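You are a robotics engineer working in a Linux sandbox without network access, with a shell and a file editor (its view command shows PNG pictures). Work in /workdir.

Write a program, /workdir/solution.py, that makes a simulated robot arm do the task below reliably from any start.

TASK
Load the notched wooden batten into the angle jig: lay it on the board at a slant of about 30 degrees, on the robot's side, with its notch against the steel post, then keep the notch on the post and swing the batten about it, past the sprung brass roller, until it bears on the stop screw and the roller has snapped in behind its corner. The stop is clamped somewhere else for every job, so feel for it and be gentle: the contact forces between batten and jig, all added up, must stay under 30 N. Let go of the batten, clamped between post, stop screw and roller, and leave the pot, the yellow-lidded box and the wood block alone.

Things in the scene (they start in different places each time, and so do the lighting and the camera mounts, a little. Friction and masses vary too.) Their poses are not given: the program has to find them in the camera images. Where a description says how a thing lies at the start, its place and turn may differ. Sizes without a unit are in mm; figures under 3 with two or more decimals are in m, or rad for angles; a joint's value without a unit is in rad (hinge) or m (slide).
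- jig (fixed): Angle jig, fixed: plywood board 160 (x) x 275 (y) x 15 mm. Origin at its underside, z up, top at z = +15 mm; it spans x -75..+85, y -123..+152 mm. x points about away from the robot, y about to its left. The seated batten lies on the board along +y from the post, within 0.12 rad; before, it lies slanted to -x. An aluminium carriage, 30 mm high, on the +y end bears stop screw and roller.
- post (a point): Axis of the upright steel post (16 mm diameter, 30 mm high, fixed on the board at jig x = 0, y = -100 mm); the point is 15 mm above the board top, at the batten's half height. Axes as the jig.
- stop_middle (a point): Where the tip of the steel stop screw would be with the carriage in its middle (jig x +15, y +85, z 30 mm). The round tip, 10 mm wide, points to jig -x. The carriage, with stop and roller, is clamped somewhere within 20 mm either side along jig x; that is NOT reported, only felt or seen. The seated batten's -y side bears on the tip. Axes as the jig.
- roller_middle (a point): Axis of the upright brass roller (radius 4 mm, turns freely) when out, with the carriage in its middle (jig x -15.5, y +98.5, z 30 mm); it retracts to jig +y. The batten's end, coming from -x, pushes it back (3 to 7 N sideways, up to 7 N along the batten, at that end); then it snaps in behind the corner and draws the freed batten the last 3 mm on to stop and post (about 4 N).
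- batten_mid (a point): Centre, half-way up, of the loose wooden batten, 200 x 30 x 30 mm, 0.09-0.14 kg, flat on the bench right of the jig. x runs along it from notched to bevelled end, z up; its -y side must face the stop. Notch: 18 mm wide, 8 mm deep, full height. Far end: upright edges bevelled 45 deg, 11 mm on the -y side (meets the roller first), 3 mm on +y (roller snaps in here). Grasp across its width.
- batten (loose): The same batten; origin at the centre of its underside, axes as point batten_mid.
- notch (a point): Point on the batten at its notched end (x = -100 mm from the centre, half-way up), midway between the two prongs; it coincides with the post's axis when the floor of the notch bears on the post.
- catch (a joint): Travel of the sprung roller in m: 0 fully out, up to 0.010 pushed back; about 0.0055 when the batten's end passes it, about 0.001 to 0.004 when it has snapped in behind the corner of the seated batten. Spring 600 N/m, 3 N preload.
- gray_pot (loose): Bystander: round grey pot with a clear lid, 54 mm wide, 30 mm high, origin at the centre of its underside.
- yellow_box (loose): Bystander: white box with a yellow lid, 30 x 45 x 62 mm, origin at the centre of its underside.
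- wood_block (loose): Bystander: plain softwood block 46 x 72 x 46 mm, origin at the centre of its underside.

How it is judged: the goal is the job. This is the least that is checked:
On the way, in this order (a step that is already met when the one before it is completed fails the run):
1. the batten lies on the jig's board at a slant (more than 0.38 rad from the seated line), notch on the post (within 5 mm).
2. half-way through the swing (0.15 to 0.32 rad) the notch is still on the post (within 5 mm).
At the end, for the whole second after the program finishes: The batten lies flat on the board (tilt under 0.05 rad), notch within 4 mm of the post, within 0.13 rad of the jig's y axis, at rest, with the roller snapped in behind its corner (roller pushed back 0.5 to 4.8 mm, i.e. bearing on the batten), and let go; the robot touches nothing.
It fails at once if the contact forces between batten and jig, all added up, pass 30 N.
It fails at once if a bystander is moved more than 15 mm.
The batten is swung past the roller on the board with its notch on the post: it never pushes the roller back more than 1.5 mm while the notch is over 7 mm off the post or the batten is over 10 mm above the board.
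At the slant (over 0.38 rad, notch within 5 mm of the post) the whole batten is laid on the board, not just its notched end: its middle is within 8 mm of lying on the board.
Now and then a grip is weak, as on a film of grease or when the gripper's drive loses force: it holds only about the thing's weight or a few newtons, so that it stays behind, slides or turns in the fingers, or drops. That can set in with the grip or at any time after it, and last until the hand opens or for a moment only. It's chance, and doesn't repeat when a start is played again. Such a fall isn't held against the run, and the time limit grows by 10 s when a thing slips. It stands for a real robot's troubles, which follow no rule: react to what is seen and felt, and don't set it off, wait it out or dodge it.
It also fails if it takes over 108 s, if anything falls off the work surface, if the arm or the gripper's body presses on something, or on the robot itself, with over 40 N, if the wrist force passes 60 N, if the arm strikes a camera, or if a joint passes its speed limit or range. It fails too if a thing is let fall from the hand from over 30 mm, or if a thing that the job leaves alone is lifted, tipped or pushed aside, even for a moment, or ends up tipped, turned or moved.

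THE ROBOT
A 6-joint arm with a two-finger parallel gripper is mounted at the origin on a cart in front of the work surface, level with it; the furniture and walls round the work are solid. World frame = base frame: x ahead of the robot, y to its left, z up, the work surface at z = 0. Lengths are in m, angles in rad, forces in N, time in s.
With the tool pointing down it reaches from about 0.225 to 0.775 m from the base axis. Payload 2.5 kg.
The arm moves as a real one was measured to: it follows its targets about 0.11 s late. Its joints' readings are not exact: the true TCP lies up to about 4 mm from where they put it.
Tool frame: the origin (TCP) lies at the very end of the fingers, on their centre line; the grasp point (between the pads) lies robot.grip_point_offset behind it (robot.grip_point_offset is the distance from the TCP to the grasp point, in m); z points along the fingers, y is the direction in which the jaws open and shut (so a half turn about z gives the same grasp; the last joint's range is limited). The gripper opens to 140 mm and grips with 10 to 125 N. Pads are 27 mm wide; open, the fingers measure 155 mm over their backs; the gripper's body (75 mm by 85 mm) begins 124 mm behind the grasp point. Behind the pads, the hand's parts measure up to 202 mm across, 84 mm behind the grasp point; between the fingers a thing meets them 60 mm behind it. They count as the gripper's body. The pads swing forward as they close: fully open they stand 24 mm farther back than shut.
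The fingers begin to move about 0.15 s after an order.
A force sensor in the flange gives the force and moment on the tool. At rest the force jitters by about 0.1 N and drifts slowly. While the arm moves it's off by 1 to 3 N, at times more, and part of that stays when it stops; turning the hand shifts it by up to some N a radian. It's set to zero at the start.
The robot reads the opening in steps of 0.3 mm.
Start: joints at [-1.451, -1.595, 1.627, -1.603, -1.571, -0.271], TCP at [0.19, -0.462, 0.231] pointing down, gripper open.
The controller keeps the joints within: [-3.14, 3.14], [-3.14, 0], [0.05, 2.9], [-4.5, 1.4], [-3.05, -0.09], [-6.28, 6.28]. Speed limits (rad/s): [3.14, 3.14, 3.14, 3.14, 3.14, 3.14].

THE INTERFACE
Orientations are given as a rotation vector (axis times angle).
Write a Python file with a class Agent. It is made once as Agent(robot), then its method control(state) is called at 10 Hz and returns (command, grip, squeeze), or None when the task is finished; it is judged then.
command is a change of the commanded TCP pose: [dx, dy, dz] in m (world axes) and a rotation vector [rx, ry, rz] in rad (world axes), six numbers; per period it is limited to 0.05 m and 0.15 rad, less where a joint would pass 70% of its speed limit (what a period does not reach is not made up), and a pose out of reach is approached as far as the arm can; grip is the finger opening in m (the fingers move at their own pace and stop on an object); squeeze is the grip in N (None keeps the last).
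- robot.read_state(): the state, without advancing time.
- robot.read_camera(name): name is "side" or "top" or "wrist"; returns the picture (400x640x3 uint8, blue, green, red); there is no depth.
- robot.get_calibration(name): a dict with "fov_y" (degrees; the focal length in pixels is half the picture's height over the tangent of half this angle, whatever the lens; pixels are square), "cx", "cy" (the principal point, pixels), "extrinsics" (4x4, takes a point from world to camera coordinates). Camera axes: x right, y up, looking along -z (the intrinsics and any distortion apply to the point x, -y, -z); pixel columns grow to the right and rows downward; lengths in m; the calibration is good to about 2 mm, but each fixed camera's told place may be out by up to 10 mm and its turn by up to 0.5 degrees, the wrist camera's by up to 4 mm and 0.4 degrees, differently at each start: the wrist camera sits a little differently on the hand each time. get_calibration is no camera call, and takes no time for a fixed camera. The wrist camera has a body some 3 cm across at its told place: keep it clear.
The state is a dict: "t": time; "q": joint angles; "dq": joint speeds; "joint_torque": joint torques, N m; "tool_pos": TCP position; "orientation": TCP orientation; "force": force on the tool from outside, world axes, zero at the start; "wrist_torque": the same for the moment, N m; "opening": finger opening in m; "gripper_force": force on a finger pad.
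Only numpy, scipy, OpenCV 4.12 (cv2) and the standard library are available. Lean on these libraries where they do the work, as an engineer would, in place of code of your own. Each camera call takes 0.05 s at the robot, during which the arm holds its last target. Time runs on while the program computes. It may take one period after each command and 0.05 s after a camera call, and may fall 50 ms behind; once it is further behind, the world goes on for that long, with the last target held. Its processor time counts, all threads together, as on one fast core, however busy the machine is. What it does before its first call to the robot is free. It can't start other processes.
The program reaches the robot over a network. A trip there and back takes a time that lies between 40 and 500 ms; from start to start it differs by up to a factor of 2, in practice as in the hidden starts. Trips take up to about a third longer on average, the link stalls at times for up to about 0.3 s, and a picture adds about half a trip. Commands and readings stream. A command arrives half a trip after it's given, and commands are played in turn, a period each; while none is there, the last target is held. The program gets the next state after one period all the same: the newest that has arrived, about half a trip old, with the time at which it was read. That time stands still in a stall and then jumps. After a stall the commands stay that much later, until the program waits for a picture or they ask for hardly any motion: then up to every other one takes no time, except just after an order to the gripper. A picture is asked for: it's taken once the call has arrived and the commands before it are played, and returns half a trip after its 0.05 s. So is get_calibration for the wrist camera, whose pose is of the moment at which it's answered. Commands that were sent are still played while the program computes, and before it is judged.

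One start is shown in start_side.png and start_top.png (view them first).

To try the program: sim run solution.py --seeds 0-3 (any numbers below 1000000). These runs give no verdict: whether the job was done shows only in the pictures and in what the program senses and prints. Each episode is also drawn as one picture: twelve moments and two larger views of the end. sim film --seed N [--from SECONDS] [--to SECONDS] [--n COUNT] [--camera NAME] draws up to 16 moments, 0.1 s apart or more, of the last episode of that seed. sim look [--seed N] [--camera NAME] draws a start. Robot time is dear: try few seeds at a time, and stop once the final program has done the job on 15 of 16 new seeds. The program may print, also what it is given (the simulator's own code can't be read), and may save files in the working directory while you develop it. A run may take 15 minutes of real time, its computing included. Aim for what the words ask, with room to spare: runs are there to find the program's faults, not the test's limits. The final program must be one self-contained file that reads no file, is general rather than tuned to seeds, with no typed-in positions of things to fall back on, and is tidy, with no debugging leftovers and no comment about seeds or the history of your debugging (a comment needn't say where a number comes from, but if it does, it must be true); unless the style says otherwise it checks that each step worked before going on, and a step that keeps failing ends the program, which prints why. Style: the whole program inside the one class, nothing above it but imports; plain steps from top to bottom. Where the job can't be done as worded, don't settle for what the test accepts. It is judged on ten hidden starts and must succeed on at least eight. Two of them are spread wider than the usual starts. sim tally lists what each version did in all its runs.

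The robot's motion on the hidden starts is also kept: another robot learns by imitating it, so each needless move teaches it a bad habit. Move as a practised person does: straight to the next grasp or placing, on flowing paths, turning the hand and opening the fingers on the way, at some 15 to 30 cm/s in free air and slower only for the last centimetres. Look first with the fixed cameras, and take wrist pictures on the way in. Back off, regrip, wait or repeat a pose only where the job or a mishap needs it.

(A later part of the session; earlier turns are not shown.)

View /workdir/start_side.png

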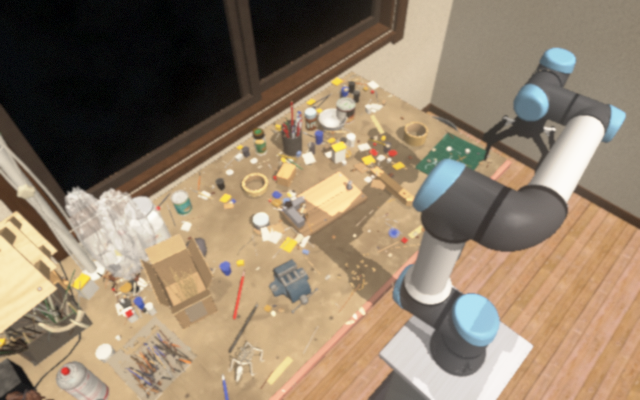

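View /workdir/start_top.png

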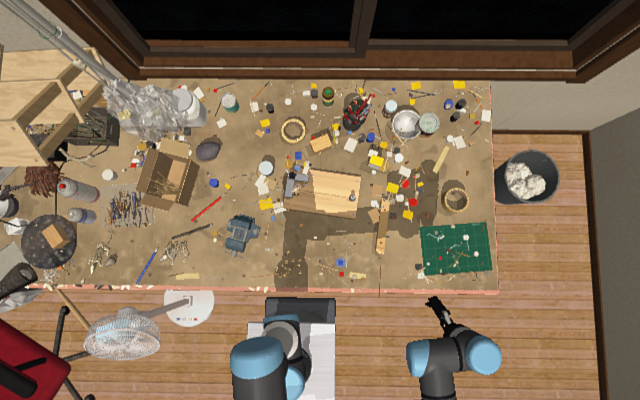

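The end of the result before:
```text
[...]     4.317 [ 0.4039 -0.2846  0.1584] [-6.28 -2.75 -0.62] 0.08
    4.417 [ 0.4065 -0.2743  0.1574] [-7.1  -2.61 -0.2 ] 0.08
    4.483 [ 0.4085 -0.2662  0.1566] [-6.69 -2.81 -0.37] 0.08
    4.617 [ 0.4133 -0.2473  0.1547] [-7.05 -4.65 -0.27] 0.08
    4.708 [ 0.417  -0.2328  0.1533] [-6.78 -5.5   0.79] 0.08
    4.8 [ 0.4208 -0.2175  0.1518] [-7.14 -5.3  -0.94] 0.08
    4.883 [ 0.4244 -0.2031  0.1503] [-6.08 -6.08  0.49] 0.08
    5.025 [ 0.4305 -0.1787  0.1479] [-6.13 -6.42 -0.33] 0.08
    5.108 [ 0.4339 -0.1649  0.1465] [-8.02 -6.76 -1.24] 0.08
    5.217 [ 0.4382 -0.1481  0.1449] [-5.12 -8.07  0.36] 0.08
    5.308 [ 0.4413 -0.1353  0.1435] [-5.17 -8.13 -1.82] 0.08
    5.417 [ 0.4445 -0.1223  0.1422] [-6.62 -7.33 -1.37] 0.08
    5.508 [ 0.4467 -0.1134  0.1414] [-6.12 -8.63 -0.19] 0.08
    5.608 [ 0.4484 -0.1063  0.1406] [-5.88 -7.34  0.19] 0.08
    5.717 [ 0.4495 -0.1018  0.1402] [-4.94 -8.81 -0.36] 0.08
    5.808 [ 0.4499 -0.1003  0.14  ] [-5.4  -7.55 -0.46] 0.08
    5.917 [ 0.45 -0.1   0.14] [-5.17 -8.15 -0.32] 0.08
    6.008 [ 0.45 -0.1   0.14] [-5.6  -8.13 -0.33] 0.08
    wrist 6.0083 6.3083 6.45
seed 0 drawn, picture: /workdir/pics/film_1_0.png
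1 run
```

```bash
cd /workdir; python3 -c "
import cv2,numpy as np,pickle
from scipy.spatial.transform import Rotation as R
np.set_printoptions(precision=4,suppress=True)
L=pickle.load(open('d/p0.pk','rb'))
for n,im,c,st in L:
  print(n,np.linalg.inv(c['extrinsics'])[:3,3])
  if n=='wrist':
    T=np.eye(4);T[:3,:3]=R.from_rotvec(st['orientation']).as_matrix();T[:3,3]=st['tool_pos']
    print(np.linalg.inv(T)@np.linalg.inv(c['extrinsics']))
cv2.imwrite('a.png',np.vstack([cv2.resize(l[1],None,fx=2,fy=2,interpolation=cv2.INTER_CUBIC) for l in L[3:]]))"
```

View /workdir/a.png

View /workdir/pics/film_1_0.png

```text
top [ 0.43   -0.0718  1.5382]
side [-0.0711  0.5837  1.2363]
wrist [ 0.2039 -0.5366  0.4554]
[[-0.0007  0.9742  0.2258  0.0738]
 [ 1.      0.0011 -0.0013  0.0159]
 [-0.0015  0.2258 -0.9742 -0.2242]
 [ 0.      0.      0.      1.    ]]
wrist [ 0.4738 -0.3159  0.3842]
[[-0.0007  0.9742  0.2258  0.0738]
 [ 1.      0.0011 -0.0013  0.0159]
 [-0.0015  0.2258 -0.9742 -0.2242]
 [ 0.      0.      0.      1.    ]]
wrist [ 0.4916 -0.037   0.3642]
[[-0.0007  0.9742  0.2258  0.0738]
 [ 1.      0.0011 -0.0013  0.0159]
 [-0.0015  0.2258 -0.9742 -0.2242]
 [ 0.      0.      0.      1.    ]]
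```

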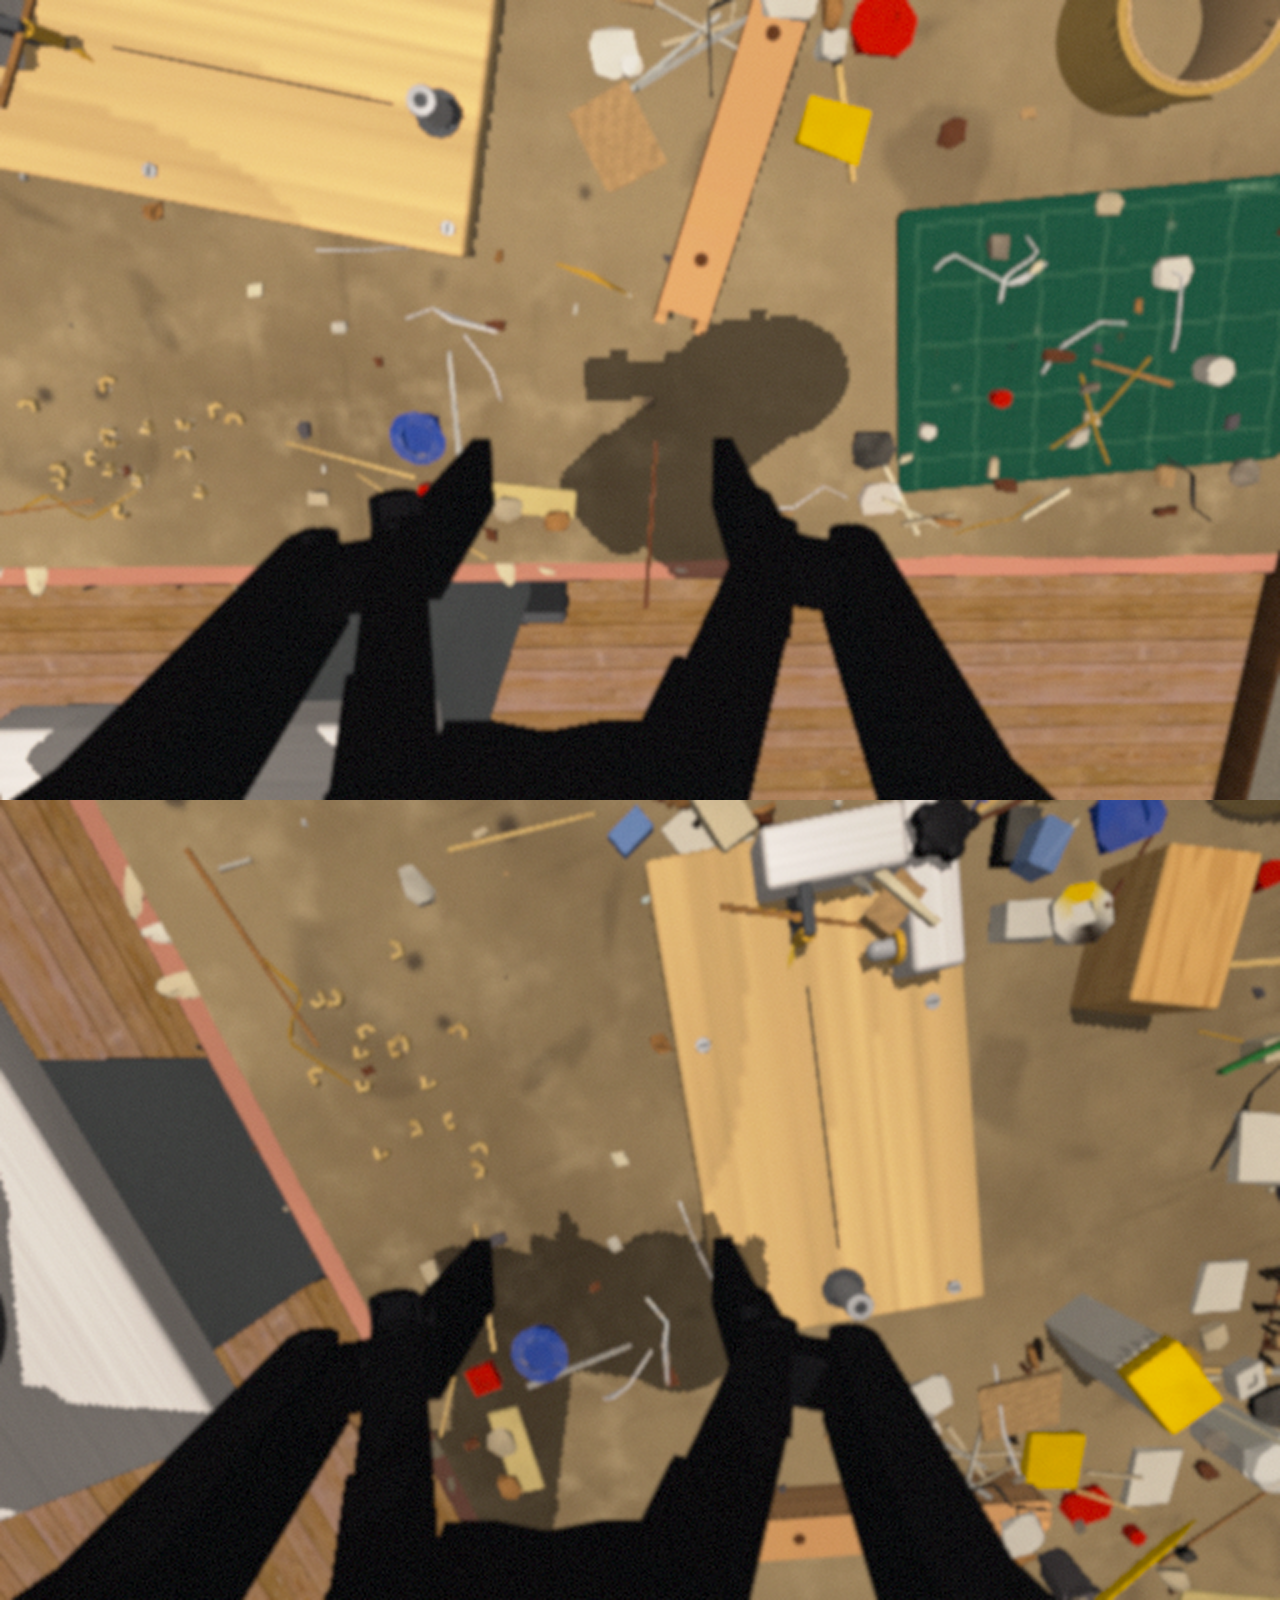

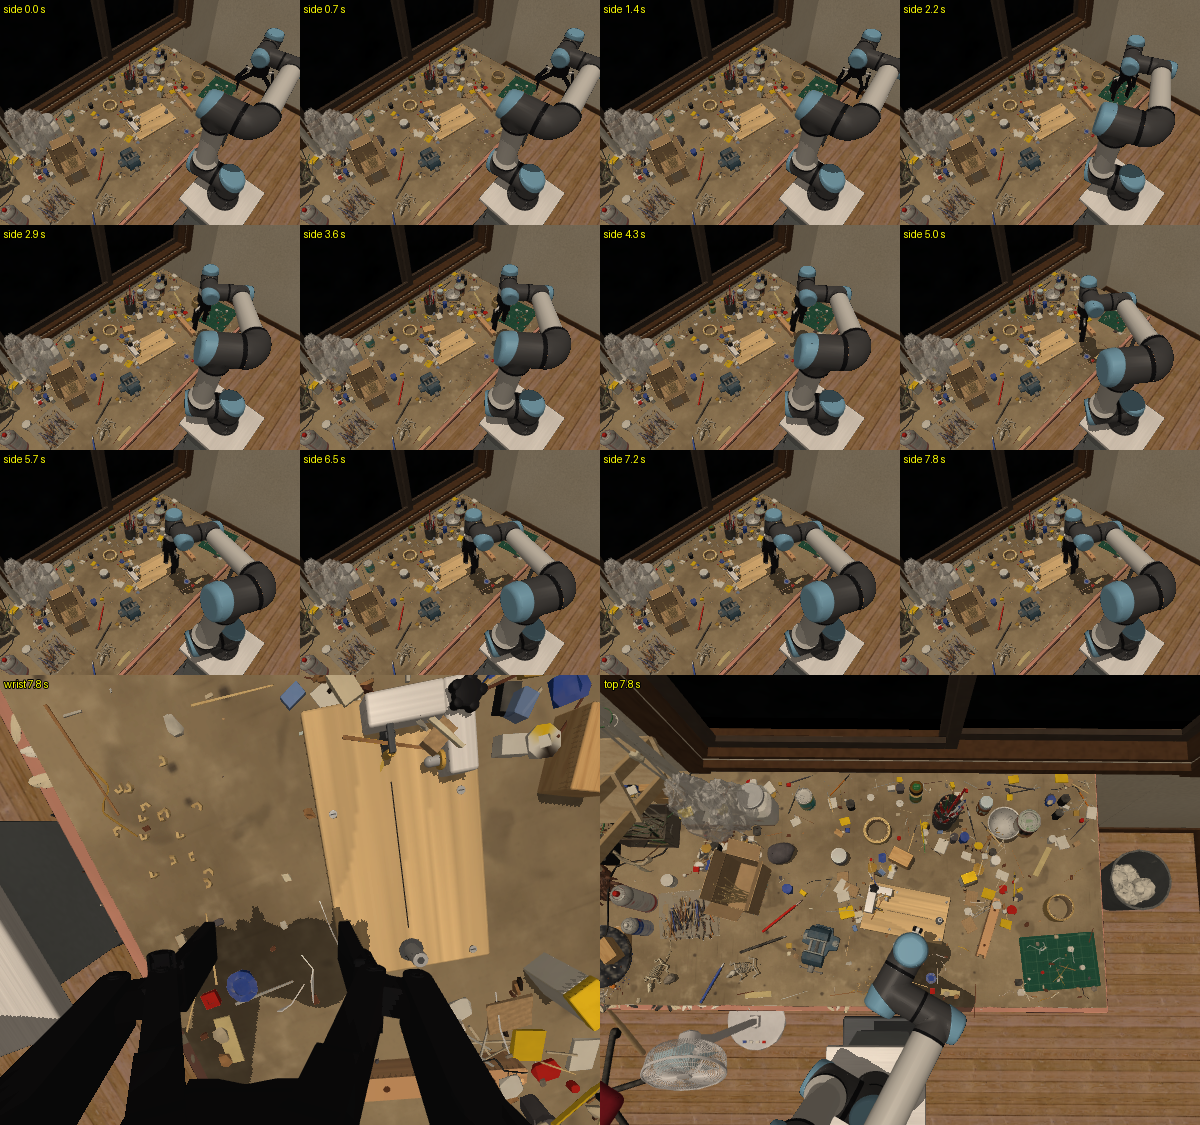

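```bash
cd /workdir; cat > probe2.py <<'E'
import numpy as np, pickle, os
class Agent:
    def __init__(s, robot): s.r=robot
    def control(s, st):
        out={}
        for n in ('top','side','wrist'):
            out[n]=(s.r.read_camera(n),s.r.get_calibration(n))
        out['st']=s.r.read_state()
        k=len([f for f in os.listdir('/workdir/d') if f[0]=='s'])
        name='/workdir/d/s_%.5f.pk'%out['top'][1]['fov_y']
        pickle.dump(out,open(name,'wb')); print(name,out['st']['t'])
E
sim run probe2.py --seeds 0-11 | grep d/s_ | awk '{print $1, $2}' > names; cat names; i=0; while read f t; do mv $f d/start$i.pk; i=$((i+1)); done < names
python3 -c "
import cv2,numpy as np,pickle
D=[pickle.load(open(f'd/start{i}.pk','rb')) for i in range(12)]
for d in D: print(d['top'][1]['fov_y'],np.linalg.inv(d['top'][1]['extrinsics'])[:3,3],d['wrist'][1]['fov_y'],np.linalg.inv(d['wrist'][1]['extrinsics'])[:3,3],d['st']['tool_pos'])
ims=[cv2.resize(d['top'][0][130:290,250:450],None,fx=2.4,fy=2.4,interpolation=cv2.INTER_CUBIC) for d in D]
cv2.imwrite('a.png',np.vstack([np.hstack(ims[i:i+4]) for i in (0,4,8)]))
ims=[d['wrist'][0] for d in D]
cv2.imwrite('b.png',np.vstack([np.hstack(ims[i:i+3]) for i in (0,3,6,9)]))"
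```

View /workdir/a.png

View /workdir/b.png

```text
/workdir/d/s_51.41633.pk 0.9333
/workdir/d/s_51.41633.pk 1.1667
/workdir/d/s_51.41633.pk 1.15
/workdir/d/s_51.41633.pk 0.7833
/workdir/d/s_51.41633.pk 0.8417
/workdir/d/s_51.41633.pk 1.2167
/workdir/d/s_51.41633.pk 0.725
/workdir/d/s_51.41633.pk 1.2167
/workdir/d/s_51.41633.pk 0.8417
/workdir/d/s_51.41633.pk 1.075
/workdir/d/s_51.41633.pk 0.8667
/workdir/d/s_51.41633.pk 0.975
mv: cannot stat '/workdir/d/s_51.41633.pk': No such file or directory
mv: cannot stat '/workdir/d/s_51.41633.pk': No such file or directory
mv: cannot stat '/workdir/d/s_51.41633.pk': No such file or directory
mv: cannot stat '/workdir/d/s_51.41633.pk': No such file or directory
mv: cannot stat '/workdir/d/s_51.41633.pk': No such file or directory
mv: cannot stat '/workdir/d/s_51.41633.pk': No such file or directory
mv: cannot stat '/workdir/d/s_51.41633.pk': No such file or directory
mv: cannot stat '/workdir/d/s_51.41633.pk': No such file or directory
mv: cannot stat '/workdir/d/s_51.41633.pk': No such file or directory
mv: cannot stat '/workdir/d/s_51.41633.pk': No such file or directory
mv: cannot stat '/workdir/d/s_51.41633.pk': No such file or directory
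Traceback (most recent call last):
  File "<string>", line 3, in <module>
    D=[pickle.load(open(f'd/start{i}.pk','rb')) for i in range(12)]
                   ~~~~^^^^^^^^^^^^^^^^^^^^^^^
FileNotFoundError: [Errno 2] No such file or directory: 'd/start1.pk'
```

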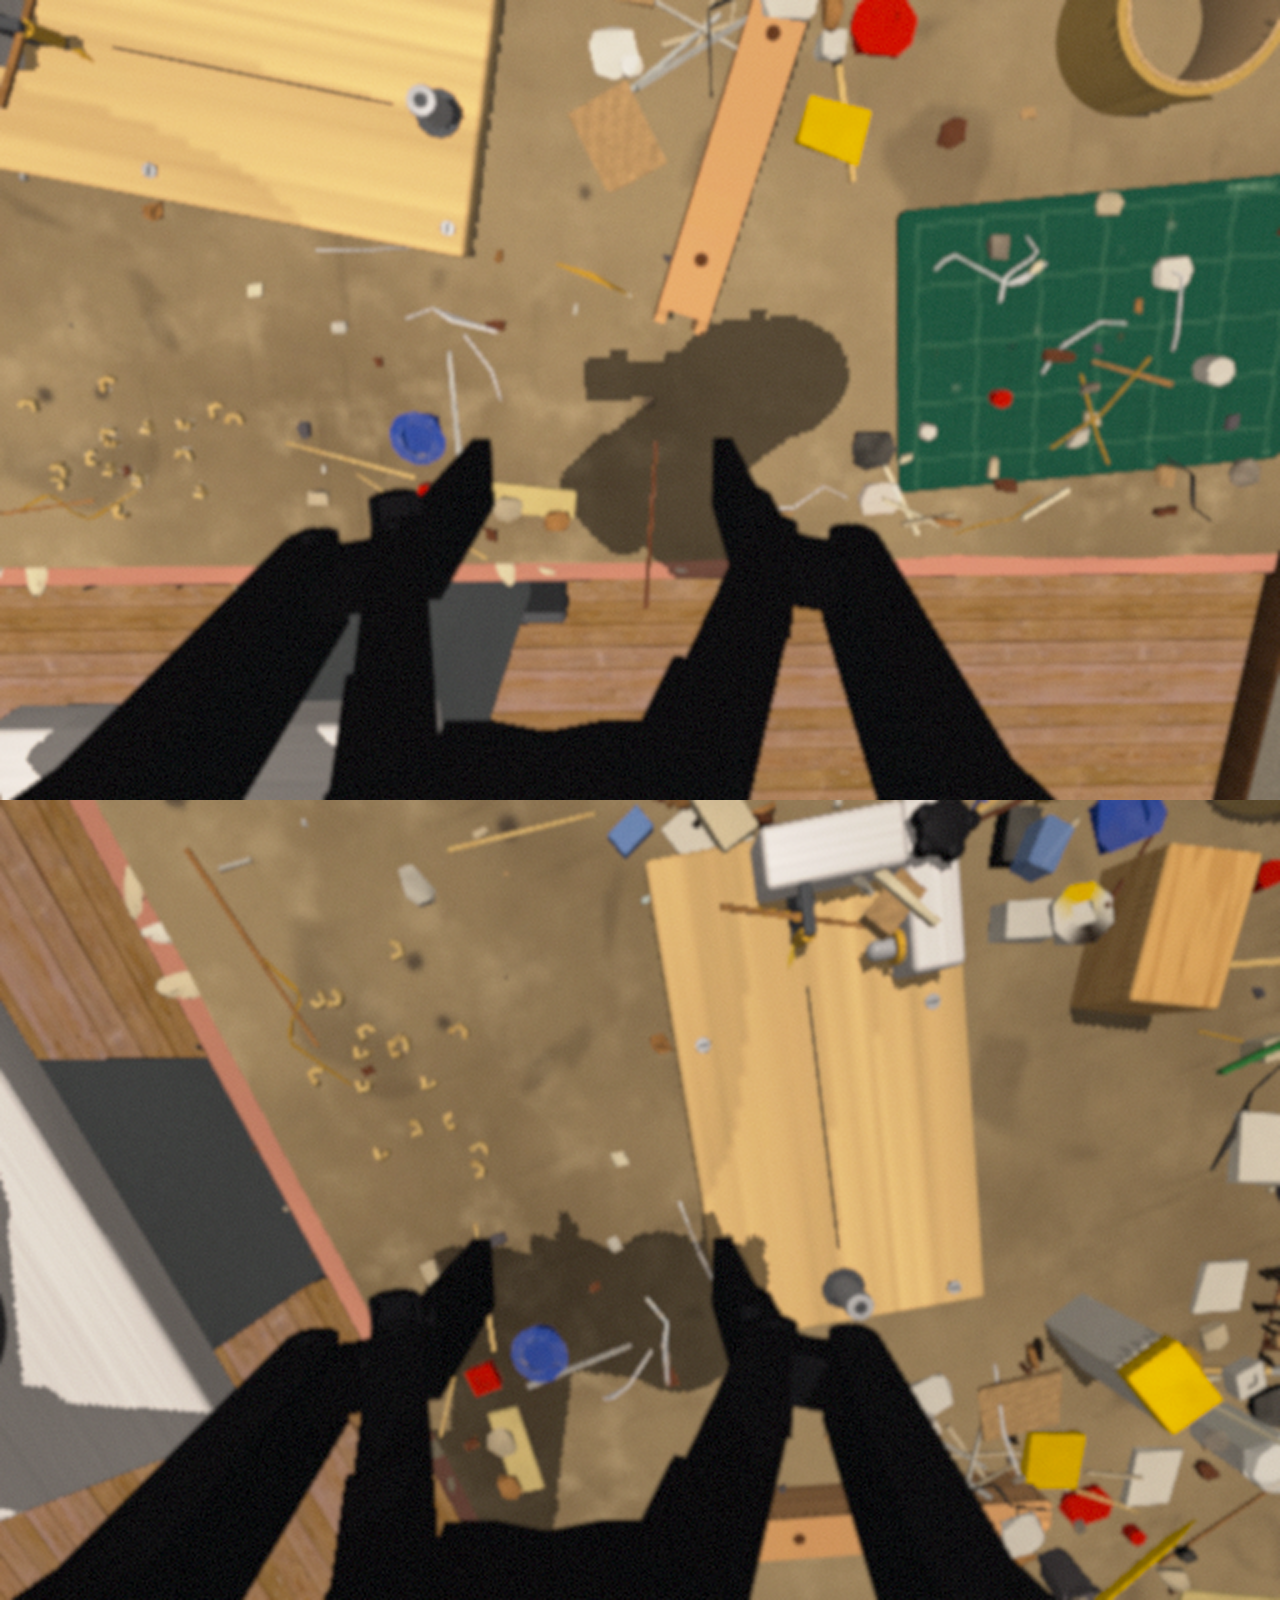

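```text
The path /workdir/b.png does not exist. Please provide a valid path.
```

```bash
cd /workdir; rm d/start0.pk; sed -i "s/out\['top'\]\[1\]\['fov_y'\]/(1000*out['top'][1]['extrinsics'][0,3])/" probe2.py
sim run probe2.py --seeds 0-11 | grep d/s_ | awk '{print $1, $2}' > names; i=0; while read f t; do mv $f d/start$i.pk; i=$((i+1)); done < names
python3 -c "
import cv2,numpy as np,pickle
np.set_printoptions(precision=4,suppress=True)
D=[pickle.load(open(f'd/start{i}.pk','rb')) for i in range(12)]
for d in D: print(np.linalg.inv(d['top'][1]['extrinsics'])[:3,3],d['wrist'][1]['fov_y'],np.linalg.inv(d['wrist'][1]['extrinsics'])[:3,3],d['st']['tool_pos'])
ims=[cv2.resize(d['top'][0][130:290,250:450],None,fx=2.4,fy=2.4,interpolation=cv2.INTER_CUBIC) for d in D]
cv2.imwrite('a.png',np.vstack([np.hstack(ims[i:i+4]) for i in (0,4,8)]))
ims=[d['wrist'][0] for d in D]
cv2.imwrite('b.png',np.vstack([np.hstack(ims[i:i+3]) for i in (0,3,6,9)]))"
```

View /workdir/a.png

View /workdir/b.png

```text
[ 0.43   -0.0718  1.5382] 65.56351058013743 [ 0.2039 -0.5366  0.4554] [ 0.1905 -0.4623  0.2312]
[ 0.4248 -0.081   1.5306] 65.56351058013743 [ 0.2039 -0.5366  0.4554] [ 0.1905 -0.4623  0.2312]
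[ 0.4146 -0.0905  1.5639] 65.56351058013743 [ 0.2039 -0.5366  0.4554] [ 0.1905 -0.4623  0.2312]
[ 0.4294 -0.0906  1.558 ] 65.56351058013743 [ 0.2039 -0.5366  0.4554] [ 0.1905 -0.4623  0.2312]
[ 0.4278 -0.0834  1.5254] 65.56351058013743 [ 0.2039 -0.5366  0.4554] [ 0.1905 -0.4623  0.2312]
[ 0.4035 -0.0839  1.5566] 65.56351058013743 [ 0.2039 -0.5366  0.4554] [ 0.1905 -0.4623  0.2312]
[ 0.4095 -0.1017  1.5604] 65.56351058013743 [ 0.2039 -0.5366  0.4554] [ 0.1905 -0.4623  0.2312]
[ 0.4251 -0.0742  1.5283] 65.56351058013743 [ 0.2039 -0.5366  0.4554] [ 0.1905 -0.4623  0.2312]
[ 0.4023 -0.0794  1.5524] 65.56351058013743 [ 0.2039 -0.5366  0.4554] [ 0.1905 -0.4623  0.2312]
[ 0.4036 -0.0865  1.5564] 65.56351058013743 [ 0.2039 -0.5366  0.4554] [ 0.1905 -0.4623  0.2312]
[ 0.4164 -0.09    1.5618] 65.56351058013743 [ 0.2039 -0.5366  0.4554] [ 0.1905 -0.4623  0.2312]
[ 0.4022 -0.0855  1.5301] 65.56351058013743 [ 0.2039 -0.5366  0.4554] [ 0.1905 -0.4623  0.2312]
```

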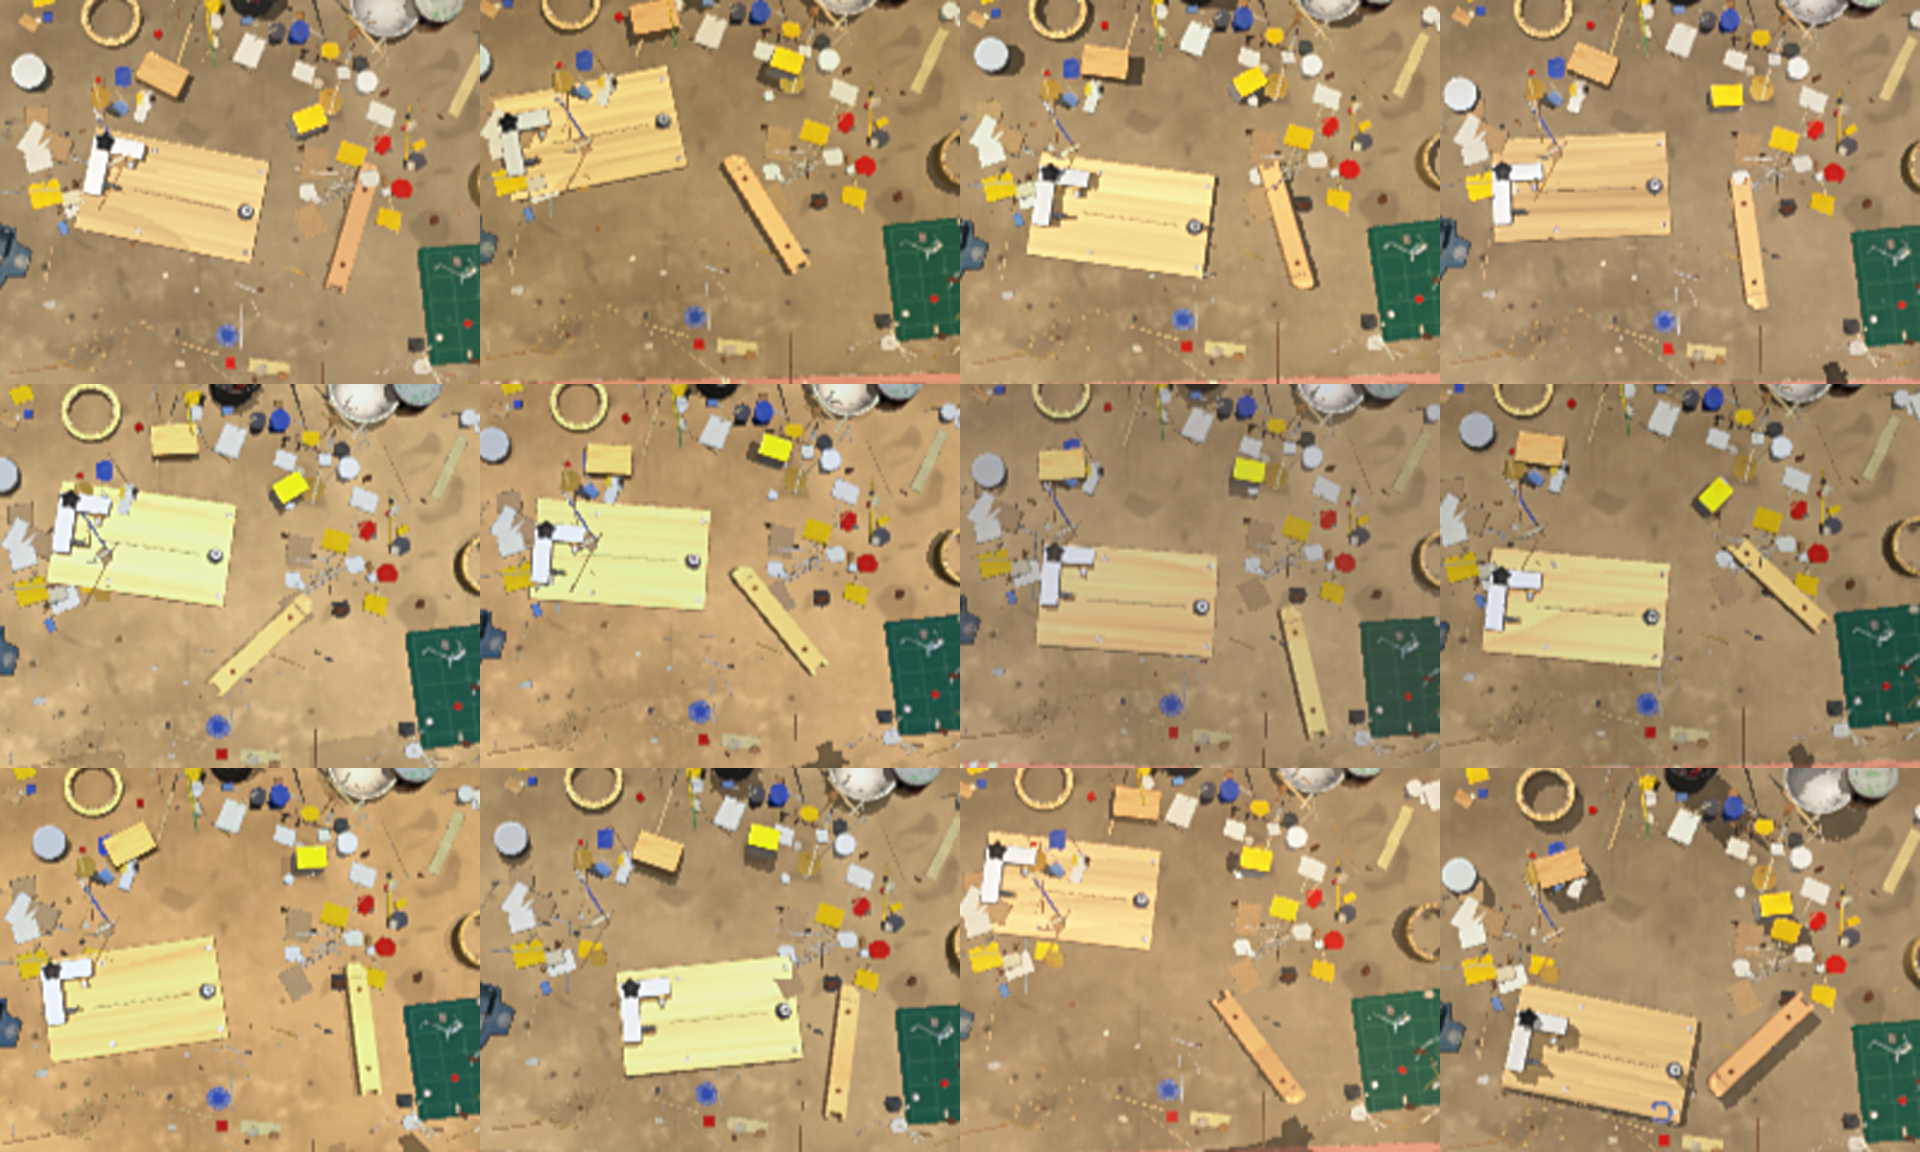

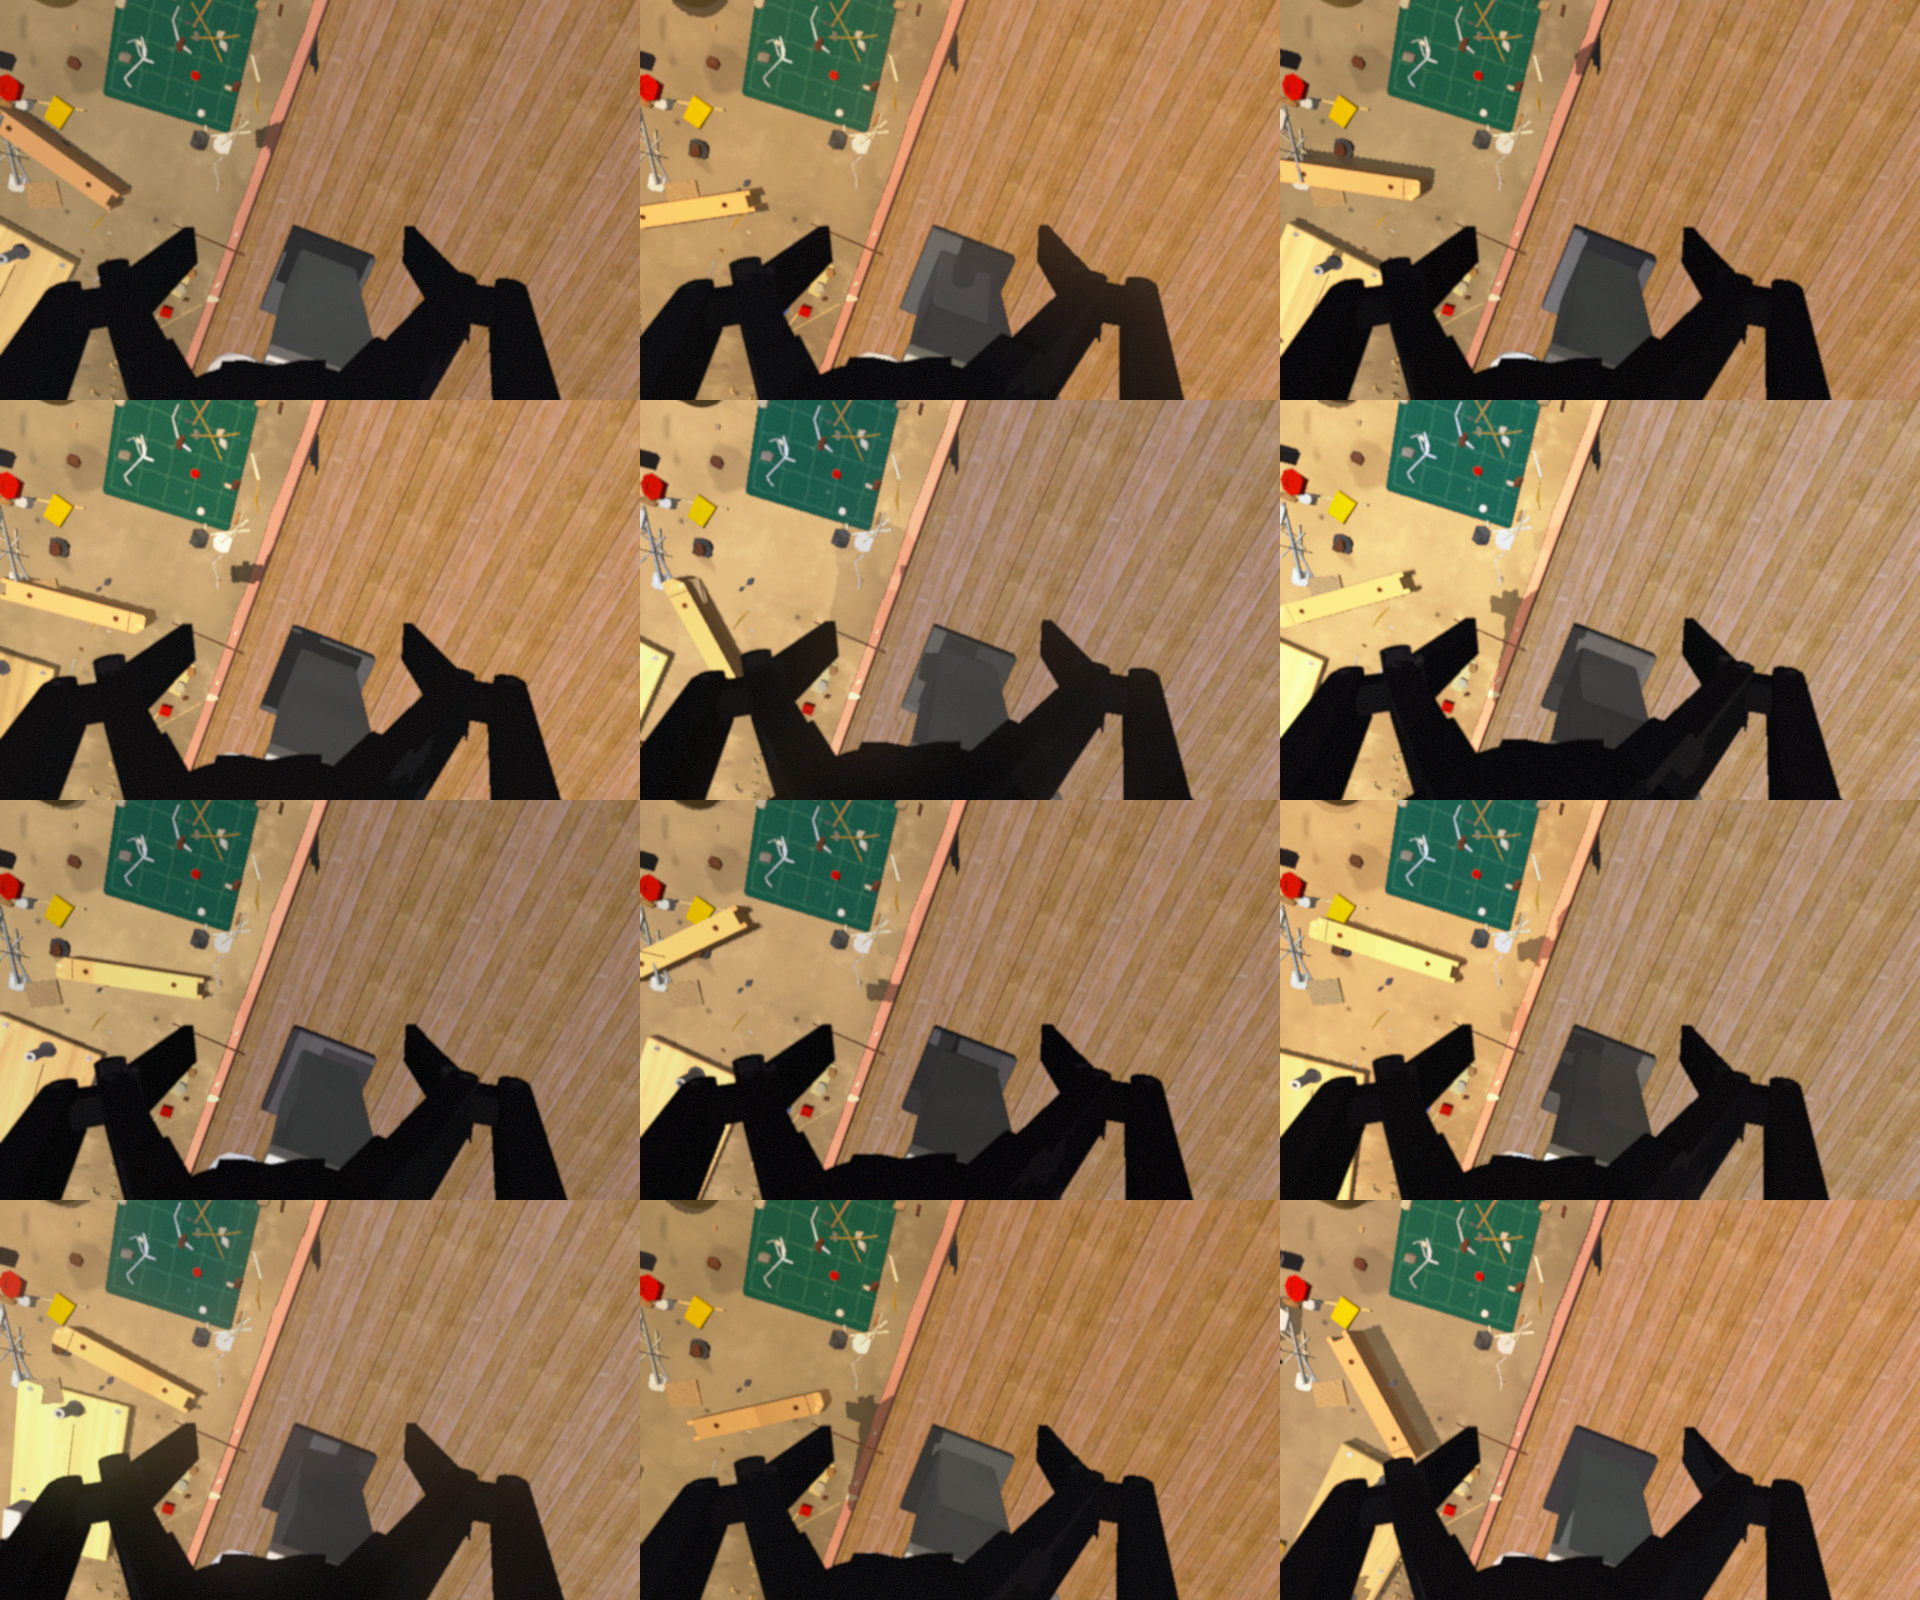

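```bash
cd /workdir; cat > u.py <<'E'
import cv2,numpy as np,pickle
from scipy.spatial.transform import Rotation as R
np.set_printoptions(precision=4,suppress=True,linewidth=170)
def P(c):
    f=200/np.tan(np.radians(c['fov_y'])/2)
    return np.array([[f,0,c['cx']],[0,f,c['cy']],[0,0,1]])@np.diag([1,-1,-1])@c['extrinsics'][:3]
def back(c,uv,z):
    p=P(c);H=np.c_[p[:,0],p[:,1],p[:,2]*z+p[:,3]];w=np.linalg.solve(H,[*uv,1]);return w[:2]/w[2]
def ortho(im,c,pose,z,ext,res):
    x,y,a=pose;p=P(c);H=np.c_[p[:,0],p[:,1],p[:,2]*z+p[:,3]]
    A=np.array([[np.cos(a),-np.sin(a),x],[np.sin(a),np.cos(a),y],[0,0,1]])@np.array([[res,0,-ext[0]],[0,-res,ext[1]],[0,0,1]])
    return cv2.warpPerspective(im,H@A,(int(2*ext[0]/res)+1,int(2*ext[1]/res)+1),flags=cv2.WARP_INVERSE_MAP|cv2.INTER_CUBIC)
E
python3 -c "
from u import *
out=[]
for s,a,b in [(6,(174,185),(85,171)),(8,(147,163),(56,135)),(10,(77,226),(155,208)),(11,(113,239),(71,162)),(9,(164,191),(87,148))]:
  d=pickle.load(open(f'd/start{s}.pk','rb'));im,c=d['wrist']
  A,B=back(c,a,.03),back(c,b,.03);print(np.linalg.norm(A-B))
  o=ortho(im,c,(*(A+B)/2,np.arctan2(*(B-A)[::-1])),.03,(.12,.025),.0002)
  for x in (100,600,1100): o[::4,x]=0
  out.append(o)
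L=pickle.load(open('d/p0.pk','rb'));_,im,c,_=L[3]
A,B=back(c,(350.3,129.5),.03),back(c,(386.3,16.3),.03);print(np.linalg.norm(A-B))
o=ortho(im,c,(*(A+B)/2,np.arctan2(*(B-A)[::-1])),.03,(.12,.025),.0002)
for x in (100,600,1100): o[::4,x]=0
out.append(o)
cv2.imwrite('a.png',np.vstack(out))
_,im,c,_=L[4]
p=back(c,(429.5,253),.045);A,B=back(c,(418.5,223),.015),back(c,(403.5,94),.015);a=np.arctan2(*(B-A)[::-1]);print(p,A,B,a)
ctr=p+.1*np.array([np.cos(a),np.sin(a)])
cv2.imwrite('b.png',np.vstack([ortho(im,c,(*ctr,a),z,(.17,.1),.00025) for z in (.015,.045)]))
"
```

View /workdir/a.png

View /workdir/b.png

```text
0.1218434297812607
0.12298226295120816
0.11796319026520542
0.11849585556076954
0.11401182996888508
0.11901472594659804
[ 0.5539 -0.206 ] [ 0.5586 -0.181 ] [ 0.5866 -0.0369] 1.3792644080100172
```

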